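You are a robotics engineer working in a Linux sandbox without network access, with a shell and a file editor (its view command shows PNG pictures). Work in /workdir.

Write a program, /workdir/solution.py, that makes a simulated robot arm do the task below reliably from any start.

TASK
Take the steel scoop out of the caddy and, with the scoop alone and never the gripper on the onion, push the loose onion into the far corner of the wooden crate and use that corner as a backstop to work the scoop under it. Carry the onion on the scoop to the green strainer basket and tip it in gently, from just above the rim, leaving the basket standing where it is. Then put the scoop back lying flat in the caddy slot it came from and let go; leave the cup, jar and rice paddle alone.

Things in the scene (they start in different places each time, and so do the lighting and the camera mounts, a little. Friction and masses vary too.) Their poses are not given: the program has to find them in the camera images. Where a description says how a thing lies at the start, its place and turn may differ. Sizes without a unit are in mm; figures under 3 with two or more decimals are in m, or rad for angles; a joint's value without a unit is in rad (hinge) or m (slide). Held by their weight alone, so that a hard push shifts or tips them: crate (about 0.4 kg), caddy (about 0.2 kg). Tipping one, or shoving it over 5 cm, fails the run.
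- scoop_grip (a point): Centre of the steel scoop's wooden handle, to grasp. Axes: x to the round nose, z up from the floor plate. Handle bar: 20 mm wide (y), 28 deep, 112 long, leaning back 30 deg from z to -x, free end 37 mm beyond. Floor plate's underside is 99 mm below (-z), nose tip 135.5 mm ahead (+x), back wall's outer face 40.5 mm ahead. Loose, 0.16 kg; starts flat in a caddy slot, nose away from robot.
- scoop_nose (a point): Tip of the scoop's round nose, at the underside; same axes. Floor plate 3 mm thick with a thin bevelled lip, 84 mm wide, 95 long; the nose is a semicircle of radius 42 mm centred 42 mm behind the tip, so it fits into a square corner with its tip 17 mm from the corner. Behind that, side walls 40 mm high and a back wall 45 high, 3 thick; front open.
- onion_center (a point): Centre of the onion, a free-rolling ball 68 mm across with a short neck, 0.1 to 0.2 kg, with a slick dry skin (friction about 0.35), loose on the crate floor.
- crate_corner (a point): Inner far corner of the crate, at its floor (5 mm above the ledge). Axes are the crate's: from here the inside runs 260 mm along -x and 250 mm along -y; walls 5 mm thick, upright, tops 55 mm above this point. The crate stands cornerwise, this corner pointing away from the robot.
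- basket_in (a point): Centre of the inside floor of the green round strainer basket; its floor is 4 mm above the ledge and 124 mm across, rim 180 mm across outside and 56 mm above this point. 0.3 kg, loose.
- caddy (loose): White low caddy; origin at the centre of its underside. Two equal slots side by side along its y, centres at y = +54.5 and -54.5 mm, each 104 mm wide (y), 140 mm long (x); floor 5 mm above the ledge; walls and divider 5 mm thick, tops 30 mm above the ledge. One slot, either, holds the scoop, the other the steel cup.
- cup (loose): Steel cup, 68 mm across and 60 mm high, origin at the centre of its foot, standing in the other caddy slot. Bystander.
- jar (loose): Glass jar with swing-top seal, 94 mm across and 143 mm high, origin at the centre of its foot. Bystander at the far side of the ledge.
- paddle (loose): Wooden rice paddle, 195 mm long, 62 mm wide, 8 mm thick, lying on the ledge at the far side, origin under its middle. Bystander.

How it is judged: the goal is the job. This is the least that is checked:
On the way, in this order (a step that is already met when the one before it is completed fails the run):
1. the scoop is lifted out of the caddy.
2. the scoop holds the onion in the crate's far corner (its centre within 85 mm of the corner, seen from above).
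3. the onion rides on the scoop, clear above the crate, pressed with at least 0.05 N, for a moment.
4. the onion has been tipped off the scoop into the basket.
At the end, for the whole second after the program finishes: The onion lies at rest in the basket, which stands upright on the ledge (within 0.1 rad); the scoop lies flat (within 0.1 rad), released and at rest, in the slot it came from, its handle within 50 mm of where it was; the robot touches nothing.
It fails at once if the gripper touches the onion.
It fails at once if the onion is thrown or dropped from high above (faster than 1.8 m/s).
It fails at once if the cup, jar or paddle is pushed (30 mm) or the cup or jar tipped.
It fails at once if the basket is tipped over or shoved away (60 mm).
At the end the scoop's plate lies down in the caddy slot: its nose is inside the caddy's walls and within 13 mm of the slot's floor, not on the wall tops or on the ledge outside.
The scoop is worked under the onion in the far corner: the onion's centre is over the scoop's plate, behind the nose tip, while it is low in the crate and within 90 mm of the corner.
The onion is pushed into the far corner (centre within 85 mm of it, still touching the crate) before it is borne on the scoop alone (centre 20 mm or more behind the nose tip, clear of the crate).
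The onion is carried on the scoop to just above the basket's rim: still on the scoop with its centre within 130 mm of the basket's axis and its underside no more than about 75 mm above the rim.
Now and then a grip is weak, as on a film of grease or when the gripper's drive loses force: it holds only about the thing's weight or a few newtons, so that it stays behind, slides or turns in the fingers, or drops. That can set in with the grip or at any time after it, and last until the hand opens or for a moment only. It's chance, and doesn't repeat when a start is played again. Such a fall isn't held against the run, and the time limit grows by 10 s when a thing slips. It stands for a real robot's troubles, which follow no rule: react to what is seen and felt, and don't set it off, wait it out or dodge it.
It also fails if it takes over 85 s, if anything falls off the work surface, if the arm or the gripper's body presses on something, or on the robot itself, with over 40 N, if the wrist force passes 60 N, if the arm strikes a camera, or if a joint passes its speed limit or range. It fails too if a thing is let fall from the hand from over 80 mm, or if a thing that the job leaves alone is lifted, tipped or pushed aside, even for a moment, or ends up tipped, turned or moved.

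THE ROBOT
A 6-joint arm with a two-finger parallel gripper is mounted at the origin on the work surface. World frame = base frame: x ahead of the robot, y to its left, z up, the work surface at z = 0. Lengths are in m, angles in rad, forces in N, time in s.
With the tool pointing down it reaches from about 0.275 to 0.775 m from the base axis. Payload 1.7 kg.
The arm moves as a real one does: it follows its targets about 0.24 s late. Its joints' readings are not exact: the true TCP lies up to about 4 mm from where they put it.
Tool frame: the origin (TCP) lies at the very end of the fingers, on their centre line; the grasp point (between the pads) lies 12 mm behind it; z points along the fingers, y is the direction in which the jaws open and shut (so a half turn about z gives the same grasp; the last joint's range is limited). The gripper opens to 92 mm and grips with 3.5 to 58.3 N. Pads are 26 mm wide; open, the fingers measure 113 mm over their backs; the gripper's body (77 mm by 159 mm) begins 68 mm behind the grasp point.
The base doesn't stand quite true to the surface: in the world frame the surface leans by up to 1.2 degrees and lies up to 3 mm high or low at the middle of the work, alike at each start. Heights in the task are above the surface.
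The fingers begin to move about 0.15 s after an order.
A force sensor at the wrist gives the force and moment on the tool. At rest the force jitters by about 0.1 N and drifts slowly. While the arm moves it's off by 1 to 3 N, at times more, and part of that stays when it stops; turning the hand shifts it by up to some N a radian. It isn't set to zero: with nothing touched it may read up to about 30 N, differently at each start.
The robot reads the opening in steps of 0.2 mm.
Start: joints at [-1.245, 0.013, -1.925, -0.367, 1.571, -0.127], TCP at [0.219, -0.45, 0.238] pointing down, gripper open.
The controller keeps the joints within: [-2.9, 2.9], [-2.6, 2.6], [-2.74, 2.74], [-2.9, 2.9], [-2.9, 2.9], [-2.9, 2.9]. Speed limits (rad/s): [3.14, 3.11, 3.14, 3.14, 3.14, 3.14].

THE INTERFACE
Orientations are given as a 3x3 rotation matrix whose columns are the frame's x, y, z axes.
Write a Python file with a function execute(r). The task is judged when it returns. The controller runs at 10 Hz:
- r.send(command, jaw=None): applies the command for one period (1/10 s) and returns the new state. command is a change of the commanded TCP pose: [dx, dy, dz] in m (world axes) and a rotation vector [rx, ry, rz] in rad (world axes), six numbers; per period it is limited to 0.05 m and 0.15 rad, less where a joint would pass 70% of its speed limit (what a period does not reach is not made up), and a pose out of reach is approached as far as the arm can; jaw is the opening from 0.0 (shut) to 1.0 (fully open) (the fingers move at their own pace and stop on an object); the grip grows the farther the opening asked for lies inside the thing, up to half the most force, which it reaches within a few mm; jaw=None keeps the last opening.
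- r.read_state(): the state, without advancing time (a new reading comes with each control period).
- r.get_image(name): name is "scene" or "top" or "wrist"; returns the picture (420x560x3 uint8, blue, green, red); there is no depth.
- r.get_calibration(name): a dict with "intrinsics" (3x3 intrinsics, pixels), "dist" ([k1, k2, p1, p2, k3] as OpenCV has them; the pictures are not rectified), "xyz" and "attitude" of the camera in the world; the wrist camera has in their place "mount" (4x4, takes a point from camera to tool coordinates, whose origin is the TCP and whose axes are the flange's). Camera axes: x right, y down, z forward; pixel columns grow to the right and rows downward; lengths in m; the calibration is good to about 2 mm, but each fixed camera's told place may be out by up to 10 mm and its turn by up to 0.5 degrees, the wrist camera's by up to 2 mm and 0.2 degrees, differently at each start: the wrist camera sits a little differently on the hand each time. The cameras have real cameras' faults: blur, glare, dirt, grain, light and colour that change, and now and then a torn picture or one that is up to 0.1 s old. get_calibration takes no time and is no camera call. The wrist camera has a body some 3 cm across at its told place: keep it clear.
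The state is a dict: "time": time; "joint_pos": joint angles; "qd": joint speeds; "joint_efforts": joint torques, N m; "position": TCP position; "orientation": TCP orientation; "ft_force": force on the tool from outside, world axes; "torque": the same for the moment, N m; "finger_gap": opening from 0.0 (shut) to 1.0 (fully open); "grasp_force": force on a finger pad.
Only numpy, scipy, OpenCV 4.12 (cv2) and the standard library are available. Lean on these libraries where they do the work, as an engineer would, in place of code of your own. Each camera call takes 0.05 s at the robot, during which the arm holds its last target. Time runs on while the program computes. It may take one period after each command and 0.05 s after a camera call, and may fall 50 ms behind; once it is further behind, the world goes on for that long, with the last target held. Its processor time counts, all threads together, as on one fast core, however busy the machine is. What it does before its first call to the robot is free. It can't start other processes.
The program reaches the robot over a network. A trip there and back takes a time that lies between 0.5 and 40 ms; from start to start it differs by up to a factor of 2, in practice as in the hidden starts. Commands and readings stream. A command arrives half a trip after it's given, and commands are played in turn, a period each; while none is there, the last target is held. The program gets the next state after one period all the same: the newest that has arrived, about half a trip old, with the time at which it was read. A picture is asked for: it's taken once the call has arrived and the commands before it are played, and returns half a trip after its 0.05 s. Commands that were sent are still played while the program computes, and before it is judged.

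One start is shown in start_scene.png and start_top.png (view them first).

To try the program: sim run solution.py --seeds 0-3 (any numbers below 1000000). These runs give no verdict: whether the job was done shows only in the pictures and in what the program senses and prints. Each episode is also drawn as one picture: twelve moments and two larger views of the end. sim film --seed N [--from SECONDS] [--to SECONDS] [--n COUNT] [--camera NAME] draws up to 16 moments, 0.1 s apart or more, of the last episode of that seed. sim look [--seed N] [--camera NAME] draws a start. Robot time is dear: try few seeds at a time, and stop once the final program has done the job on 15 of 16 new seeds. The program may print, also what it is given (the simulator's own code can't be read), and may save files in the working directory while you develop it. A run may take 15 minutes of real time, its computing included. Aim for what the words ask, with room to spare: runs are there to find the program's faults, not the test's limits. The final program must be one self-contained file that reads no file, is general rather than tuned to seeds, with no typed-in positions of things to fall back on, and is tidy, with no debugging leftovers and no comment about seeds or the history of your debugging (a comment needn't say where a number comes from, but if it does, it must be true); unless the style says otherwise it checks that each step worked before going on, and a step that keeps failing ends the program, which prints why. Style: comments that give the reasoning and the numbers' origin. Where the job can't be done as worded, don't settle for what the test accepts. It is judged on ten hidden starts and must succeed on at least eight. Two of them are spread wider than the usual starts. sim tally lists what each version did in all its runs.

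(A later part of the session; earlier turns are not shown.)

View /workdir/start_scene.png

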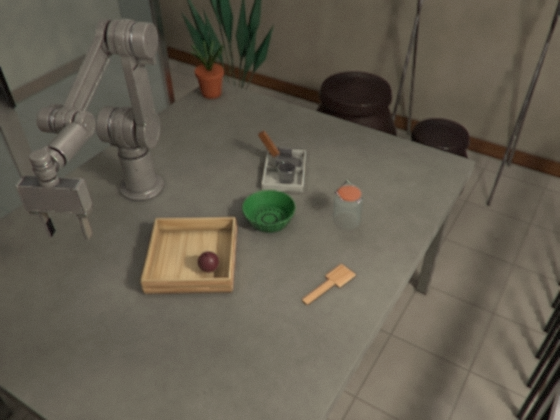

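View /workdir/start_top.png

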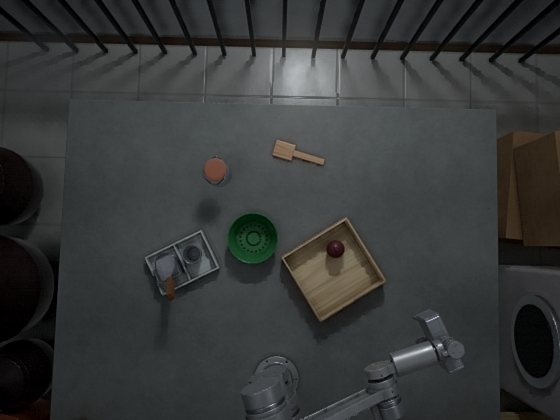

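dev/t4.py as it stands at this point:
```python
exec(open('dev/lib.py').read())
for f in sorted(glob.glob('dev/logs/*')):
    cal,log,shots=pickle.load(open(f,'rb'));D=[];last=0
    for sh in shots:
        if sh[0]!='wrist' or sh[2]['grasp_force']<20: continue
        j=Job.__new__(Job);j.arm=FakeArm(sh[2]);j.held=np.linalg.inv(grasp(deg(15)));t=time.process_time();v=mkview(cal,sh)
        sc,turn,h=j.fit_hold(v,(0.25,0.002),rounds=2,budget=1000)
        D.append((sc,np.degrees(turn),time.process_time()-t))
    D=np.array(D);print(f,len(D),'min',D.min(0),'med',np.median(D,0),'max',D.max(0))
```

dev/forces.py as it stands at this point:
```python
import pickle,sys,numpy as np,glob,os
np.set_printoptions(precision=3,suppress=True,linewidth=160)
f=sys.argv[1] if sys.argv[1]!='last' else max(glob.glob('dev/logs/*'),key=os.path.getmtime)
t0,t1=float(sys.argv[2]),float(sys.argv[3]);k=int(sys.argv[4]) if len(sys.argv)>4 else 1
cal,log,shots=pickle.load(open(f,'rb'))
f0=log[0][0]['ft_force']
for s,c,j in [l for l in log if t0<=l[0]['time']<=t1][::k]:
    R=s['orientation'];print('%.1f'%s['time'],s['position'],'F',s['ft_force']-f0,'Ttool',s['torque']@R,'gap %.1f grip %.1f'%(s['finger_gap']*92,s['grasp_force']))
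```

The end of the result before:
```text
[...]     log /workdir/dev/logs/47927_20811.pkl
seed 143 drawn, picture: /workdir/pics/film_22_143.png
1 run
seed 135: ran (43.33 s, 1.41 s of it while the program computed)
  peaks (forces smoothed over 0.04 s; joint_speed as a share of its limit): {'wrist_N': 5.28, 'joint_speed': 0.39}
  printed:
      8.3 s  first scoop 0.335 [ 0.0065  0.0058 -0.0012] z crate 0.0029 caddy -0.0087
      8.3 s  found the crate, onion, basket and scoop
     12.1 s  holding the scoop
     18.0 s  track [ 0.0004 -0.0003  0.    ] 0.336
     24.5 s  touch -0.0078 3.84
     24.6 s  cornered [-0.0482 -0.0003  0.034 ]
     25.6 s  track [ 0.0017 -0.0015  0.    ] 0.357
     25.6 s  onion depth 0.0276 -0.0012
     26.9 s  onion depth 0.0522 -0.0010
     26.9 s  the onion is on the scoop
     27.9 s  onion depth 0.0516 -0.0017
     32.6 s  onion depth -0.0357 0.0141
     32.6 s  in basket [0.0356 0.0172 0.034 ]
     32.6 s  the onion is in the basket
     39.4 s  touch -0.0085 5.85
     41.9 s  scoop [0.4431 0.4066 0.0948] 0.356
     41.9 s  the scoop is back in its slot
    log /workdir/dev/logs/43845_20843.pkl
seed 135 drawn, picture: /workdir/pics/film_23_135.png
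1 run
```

```bash
cd /workdir; cat > dev/t7.py <<'E'
exec(open('dev/lib.py').read())
ims=[]
for f in sorted(glob.glob('dev/logs/*'),key=os.path.getmtime):
    cal,log,shots=pickle.load(open(f,'rb'))
    def med(i): return (shots[i][0],np.sort([s[1] for s in shots[i:i+3]],0)[1],shots[i+2][2])
    crate,basket,caddy,slot,_=overview(mkview(cal,med(0)))
    v=mkview(cal,med(3));out=[]
    F,sc=fit([v],CRATE,resting(crate,CRATE_MIDDLE),(0.03,0.03,0.015,0.06),budget=15000,rounds=5)
    for parts in ([(.007,WOOD)],[(.005,ANY)],[(0,-BRIGHT)]):
        o=Outline()
        for e,c in parts:o.rectangle(-CRATE_X-e,e,-CRATE_Y-e,e,CRATE_WALL,.012,c)
        G,s2=fit([v],o,resting(crate,CRATE_MIDDLE),(0.03,0.03,0.015,0.06),budget=15000,rounds=5);out+=[G[2,3],s2]
    print(f,F[2,3].round(4),round(sc,3),np.array(out))
    if '47927' in f or '44081' in f: ims+=[overlay(med(3)[1],v,F,CRATE,col=(255,0,0)),cv2.resize(med(9)[1],None,fx=2,fy=2)]
tile(ims,2)
E
OMP_NUM_THREADS=1 python3 dev/t7.py
```

View /workdir/dev/m.png

```text
dev/logs/44226_18766.pkl 0.0041 0.379 [ 0.0049  0.4327 -0.0061  0.538  -0.0137  0.4047]
dev/logs/44226_19111.pkl 0.0043 0.376 [ 0.0059  0.4323 -0.0063  0.5356 -0.0137  0.4036]
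dev/logs/44929_19169.pkl 0.0037 0.365 [ 0.004   0.442  -0.0056  0.4794 -0.0133  0.3378]
dev/logs/43786_19170.pkl 0.0037 0.363 [ 0.005   0.4079 -0.007   0.5404 -0.0151  0.3991]
dev/logs/46290_19171.pkl 0.0066 0.359 [ 0.007   0.4164 -0.0032  0.5274 -0.0112  0.4235]
dev/logs/43449_19173.pkl 0.0053 0.371 [ 0.0067  0.396  -0.0064  0.5792 -0.0124  0.3566]
dev/logs/44832_19200.pkl 0.0053 0.365 [ 0.007   0.3887 -0.0057  0.5716 -0.0137  0.397 ]
dev/logs/47343_19204.pkl 0.0052 0.361 [ 0.0055  0.4237 -0.0042  0.4909  0.0018  0.3656]
dev/logs/43255_19572.pkl 0.0044 0.386 [ 0.0046  0.4433 -0.0054  0.5325 -0.0147  0.3972]
dev/logs/43255_19654.pkl 0.0044 0.386 [ 0.0046  0.4433 -0.0054  0.5325 -0.0147  0.3972]
dev/logs/46780_19674.pkl 0.0061 0.376 [ 0.0077  0.3997 -0.0039  0.5581 -0.0016  0.4128]
dev/logs/45037_19989.pkl 0.0071 0.416 [ 0.0072  0.4575  0.0078  0.5079 -0.0123  0.3759]
dev/logs/47466_20041.pkl 0.0031 0.381 [ 0.0047  0.4214 -0.0074  0.5537 -0.0155  0.3748]
dev/logs/45381_20099.pkl 0.0064 0.392 [ 0.0071  0.4276 -0.0034  0.591  -0.0104  0.3947]
dev/logs/44081_20745.pkl 0.0043 0.385 [ 0.0046  0.4365 -0.0047  0.4884  0.0001  0.3702]
dev/logs/47930_20774.pkl 0.0054 0.414 [ 0.006   0.4937 -0.0046  0.5544 -0.0133  0.4142]
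dev/logs/47927_20811.pkl -0.0076 0.305 [-0.0078  0.3892 -0.0071  0.4769 -0.0022  0.3255]
dev/logs/43845_20843.pkl 0.0029 0.377 [ 0.0036  0.432  -0.0073  0.5904 -0.0158  0.4462]
```

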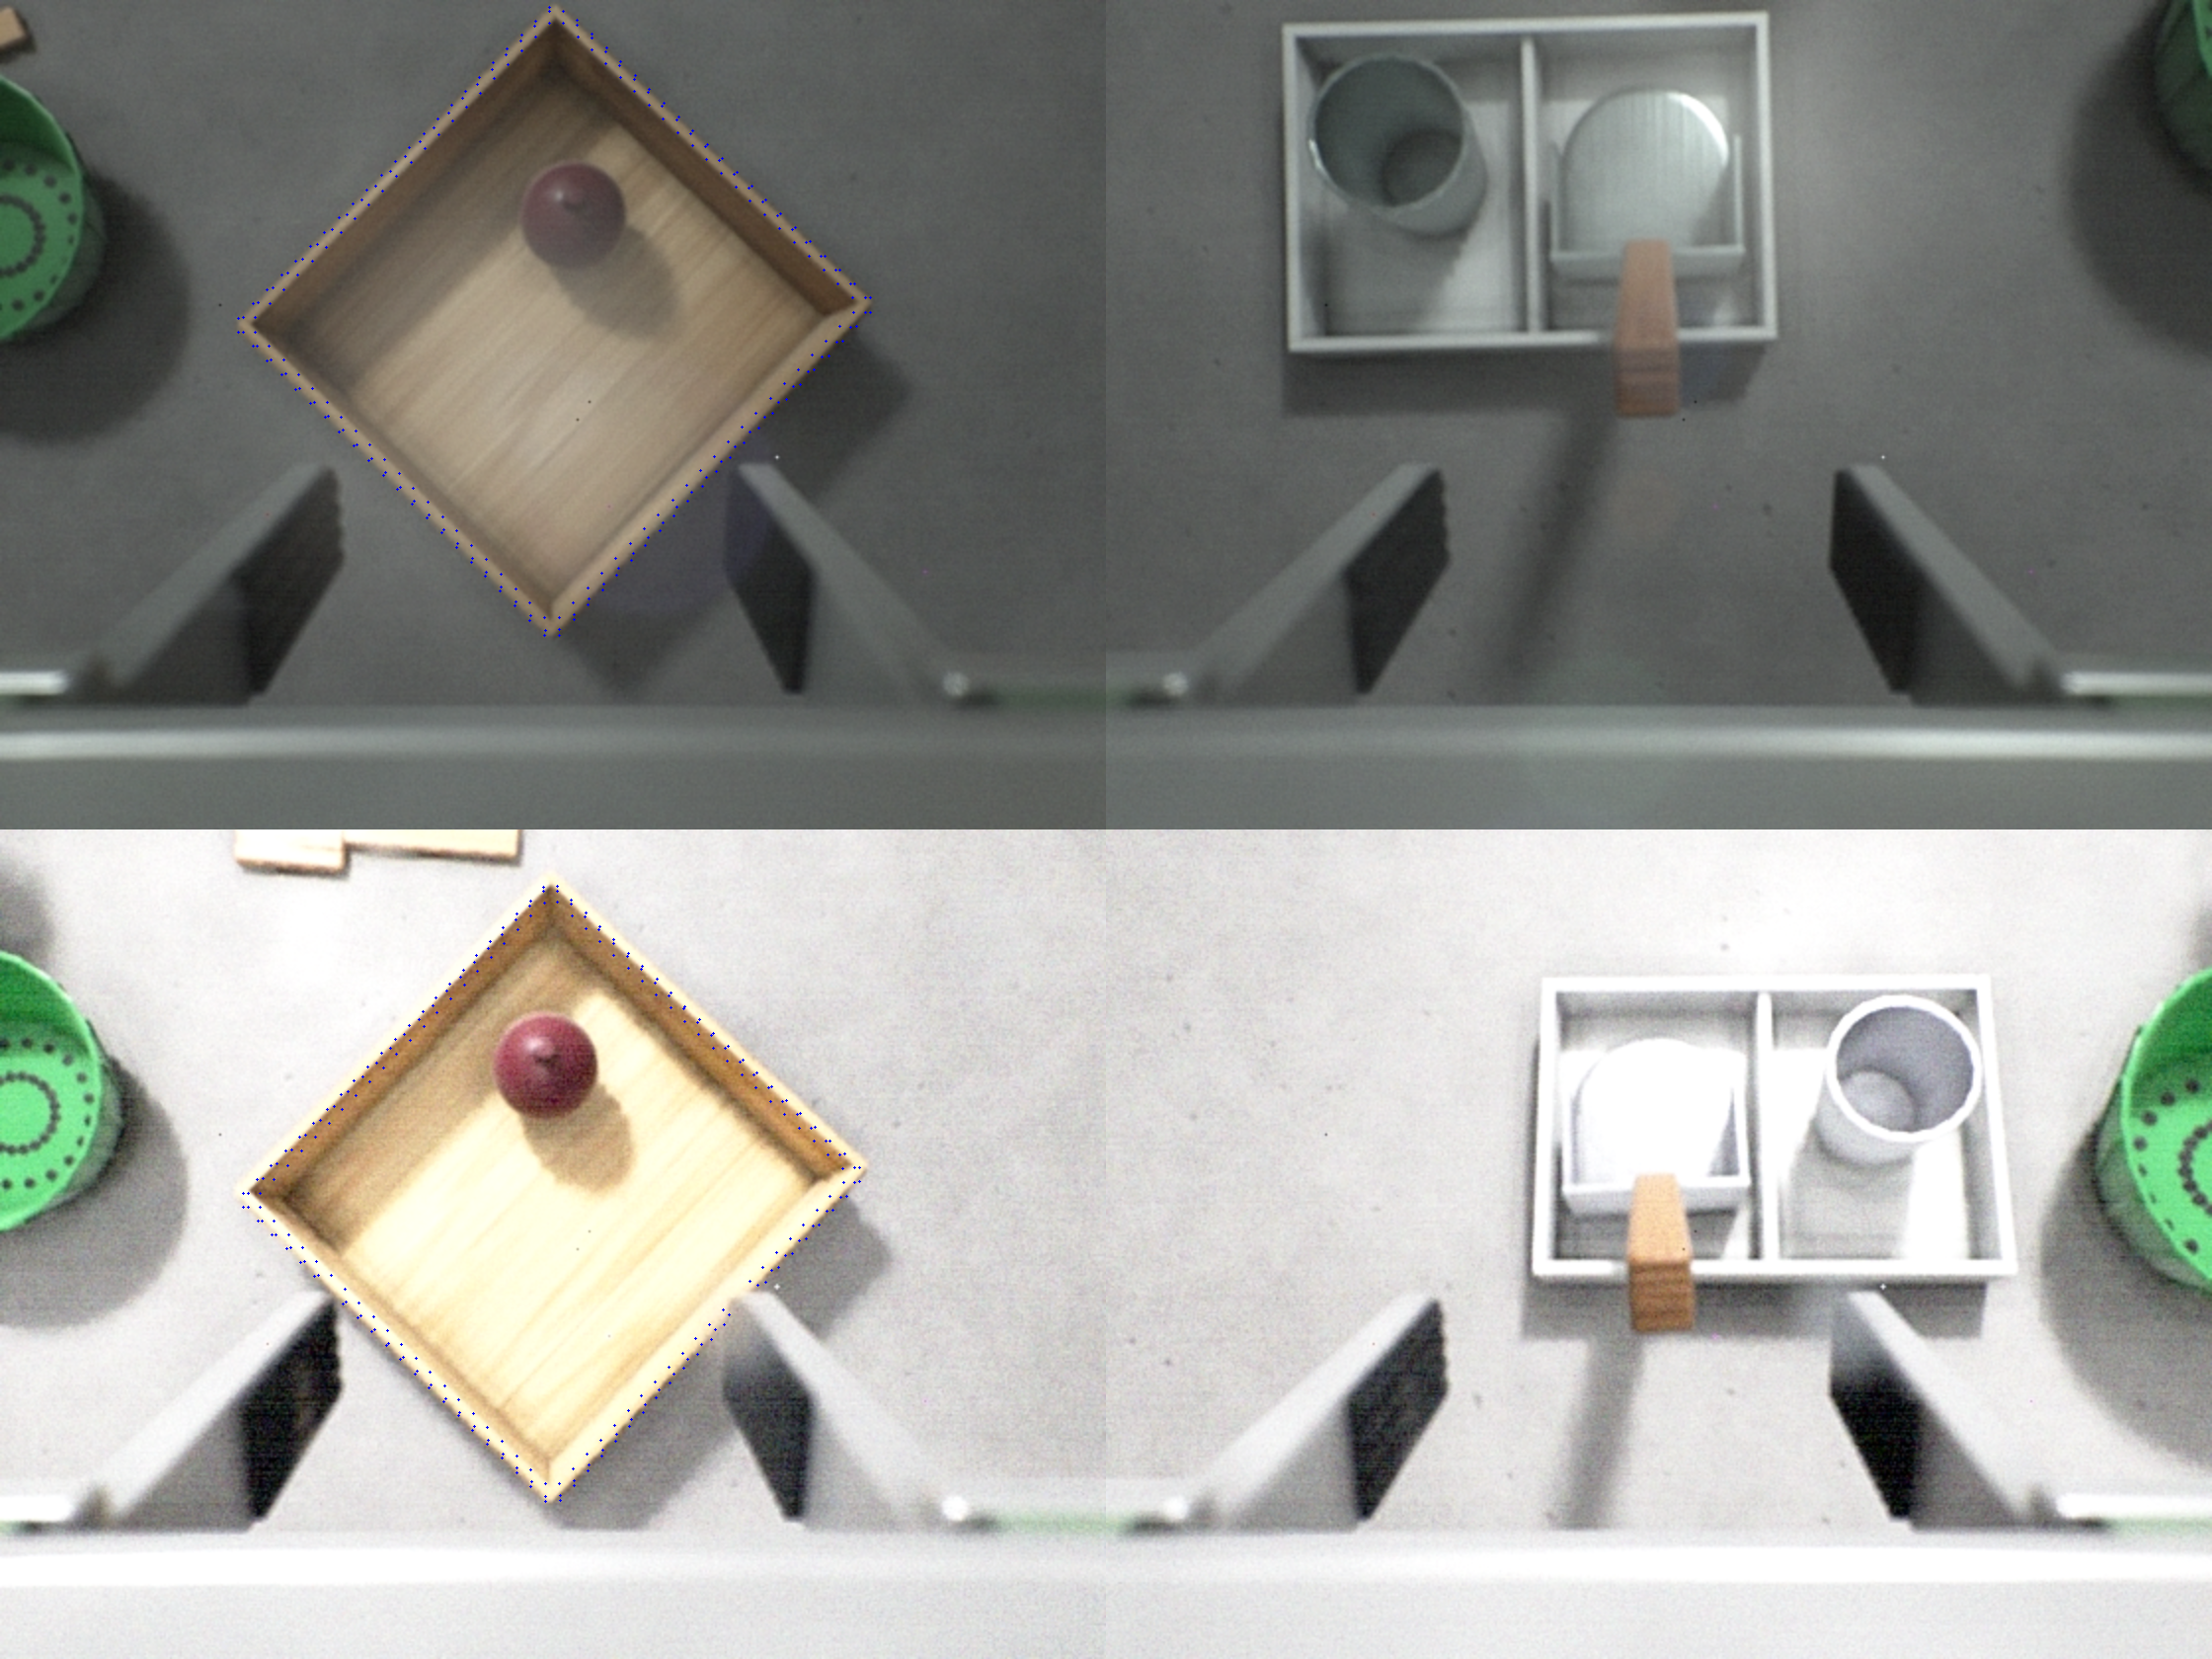

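```bash
cd /workdir; cat > dev/t7.py <<'E'
exec(open('dev/lib.py').read())
V=dict(old=[(.007,WOOD),(.005,ANY),(0,-BRIGHT)],sb=[(.007,WOOD),(.005,BRIGHT),(0,-BRIGHT)],sb2=[(.007,WOOD),(.005,2*BRIGHT),(0,-BRIGHT)],sb3=[(.007,WOOD),(.005,2*BRIGHT),(0,-2*BRIGHT)],nb=[(.005,2*BRIGHT),(0,-2*BRIGHT)])
O={}
for k,parts in V.items():
    O[k]=Outline()
    for e,c in parts:O[k].rectangle(-CRATE_X-e,e,-CRATE_Y-e,e,CRATE_WALL,.012,c)
print(list(V))
for f in sorted(glob.glob('dev/logs/*'),key=os.path.getmtime)[1:]:
    cal,log,shots=pickle.load(open(f,'rb'))
    def med(i): return (shots[i][0],np.sort([s[1] for s in shots[i:i+3]],0)[1],shots[i+2][2])
    crate=overview(mkview(cal,med(0)))[0];m=med(3);out=[]
    for g in (None,215,240):
        im=m[1] if g is None else np.clip(m[1]*(g/np.median(m[1][20:100,10:100])),0,255).astype(np.uint8)
        v=mkview(cal,(m[0],im,m[2]))
        out.append([round(1e3*fit([v],o,resting(crate,CRATE_MIDDLE),(0.03,0.03,0.015,0.06),budget=15000,rounds=5)[0][2,3]) for o in O.values()])
    print(f,*out)
E
OMP_NUM_THREADS=1 python3 dev/t7.py
```

```text
['old', 'sb', 'sb2', 'sb3', 'nb']
dev/logs/44226_19111.pkl [4, 4, 4, 4, 3] [-6, -7, -7, 5, 3] [-6, -6, -7, 2, 3]
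dev/logs/44929_19169.pkl [4, 3, 3, 3, 3] [4, 4, 5, 4, 3] [-6, 5, 5, 5, 4]
dev/logs/43786_19170.pkl [4, 3, 3, 3, 2] [4, 4, 4, 3, 2] [-6, 5, 4, 4, 2]
dev/logs/46290_19171.pkl [7, 6, 6, 6, 5] [8, 7, 7, 6, 4] [-3, 7, 7, 6, 4]
dev/logs/43449_19173.pkl [5, 5, 5, 4, 2] [-6, -7, -8, 2, 2] [-7, -7, -7, -8, 2]
dev/logs/44832_19200.pkl [5, 5, 5, 5, 3] [-8, -8, -9, -9, 2] [-8, -9, -9, -9, -6]
dev/logs/47343_19204.pkl [5, 5, 5, 5, 5] [5, 5, 5, 5, 5] [6, 5, 5, 5, 5]
dev/logs/43255_19572.pkl [4, 4, 4, 4, 3] [-8, -10, -10, -10, 2] [-8, -10, -10, -10, 1]
dev/logs/43255_19654.pkl [4, 4, 4, 4, 3] [-8, -10, -10, -10, 2] [-8, -10, -10, -10, 1]
dev/logs/46780_19674.pkl [6, 6, 6, 6, 5] [-4, 7, 7, 6, 4] [-4, -4, -4, 5, 4]
dev/logs/45037_19989.pkl [7, 6, 7, 6, 6] [8, 8, 8, 8, 7] [-4, 9, 8, 9, 6]
dev/logs/47466_20041.pkl [3, 3, 3, 3, 2] [-7, 4, 5, 4, 2] [-8, -8, 4, 4, 2]
dev/logs/45381_20099.pkl [6, 6, 6, 6, 5] [-4, 5, 5, 7, 5] [-4, 5, 5, 5, 5]
dev/logs/44081_20745.pkl [4, 4, 4, 4, 3] [-7, 6, 6, 5, 3] [-6, -8, -7, -8, 2]
dev/logs/47930_20774.pkl [5, 5, 5, 4, 4] [6, 5, 5, 5, 4] [6, 5, 6, 5, 4]
dev/logs/47927_20811.pkl [-8, 2, 2, 1, 0] [-8, 2, 2, 1, 0] [-8, 2, 2, 1, 0]
dev/logs/43845_20843.pkl [3, 2, 3, 3, 2] [-6, 3, 3, 3, 1] [-7, 2, 2, 2, 1]
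```

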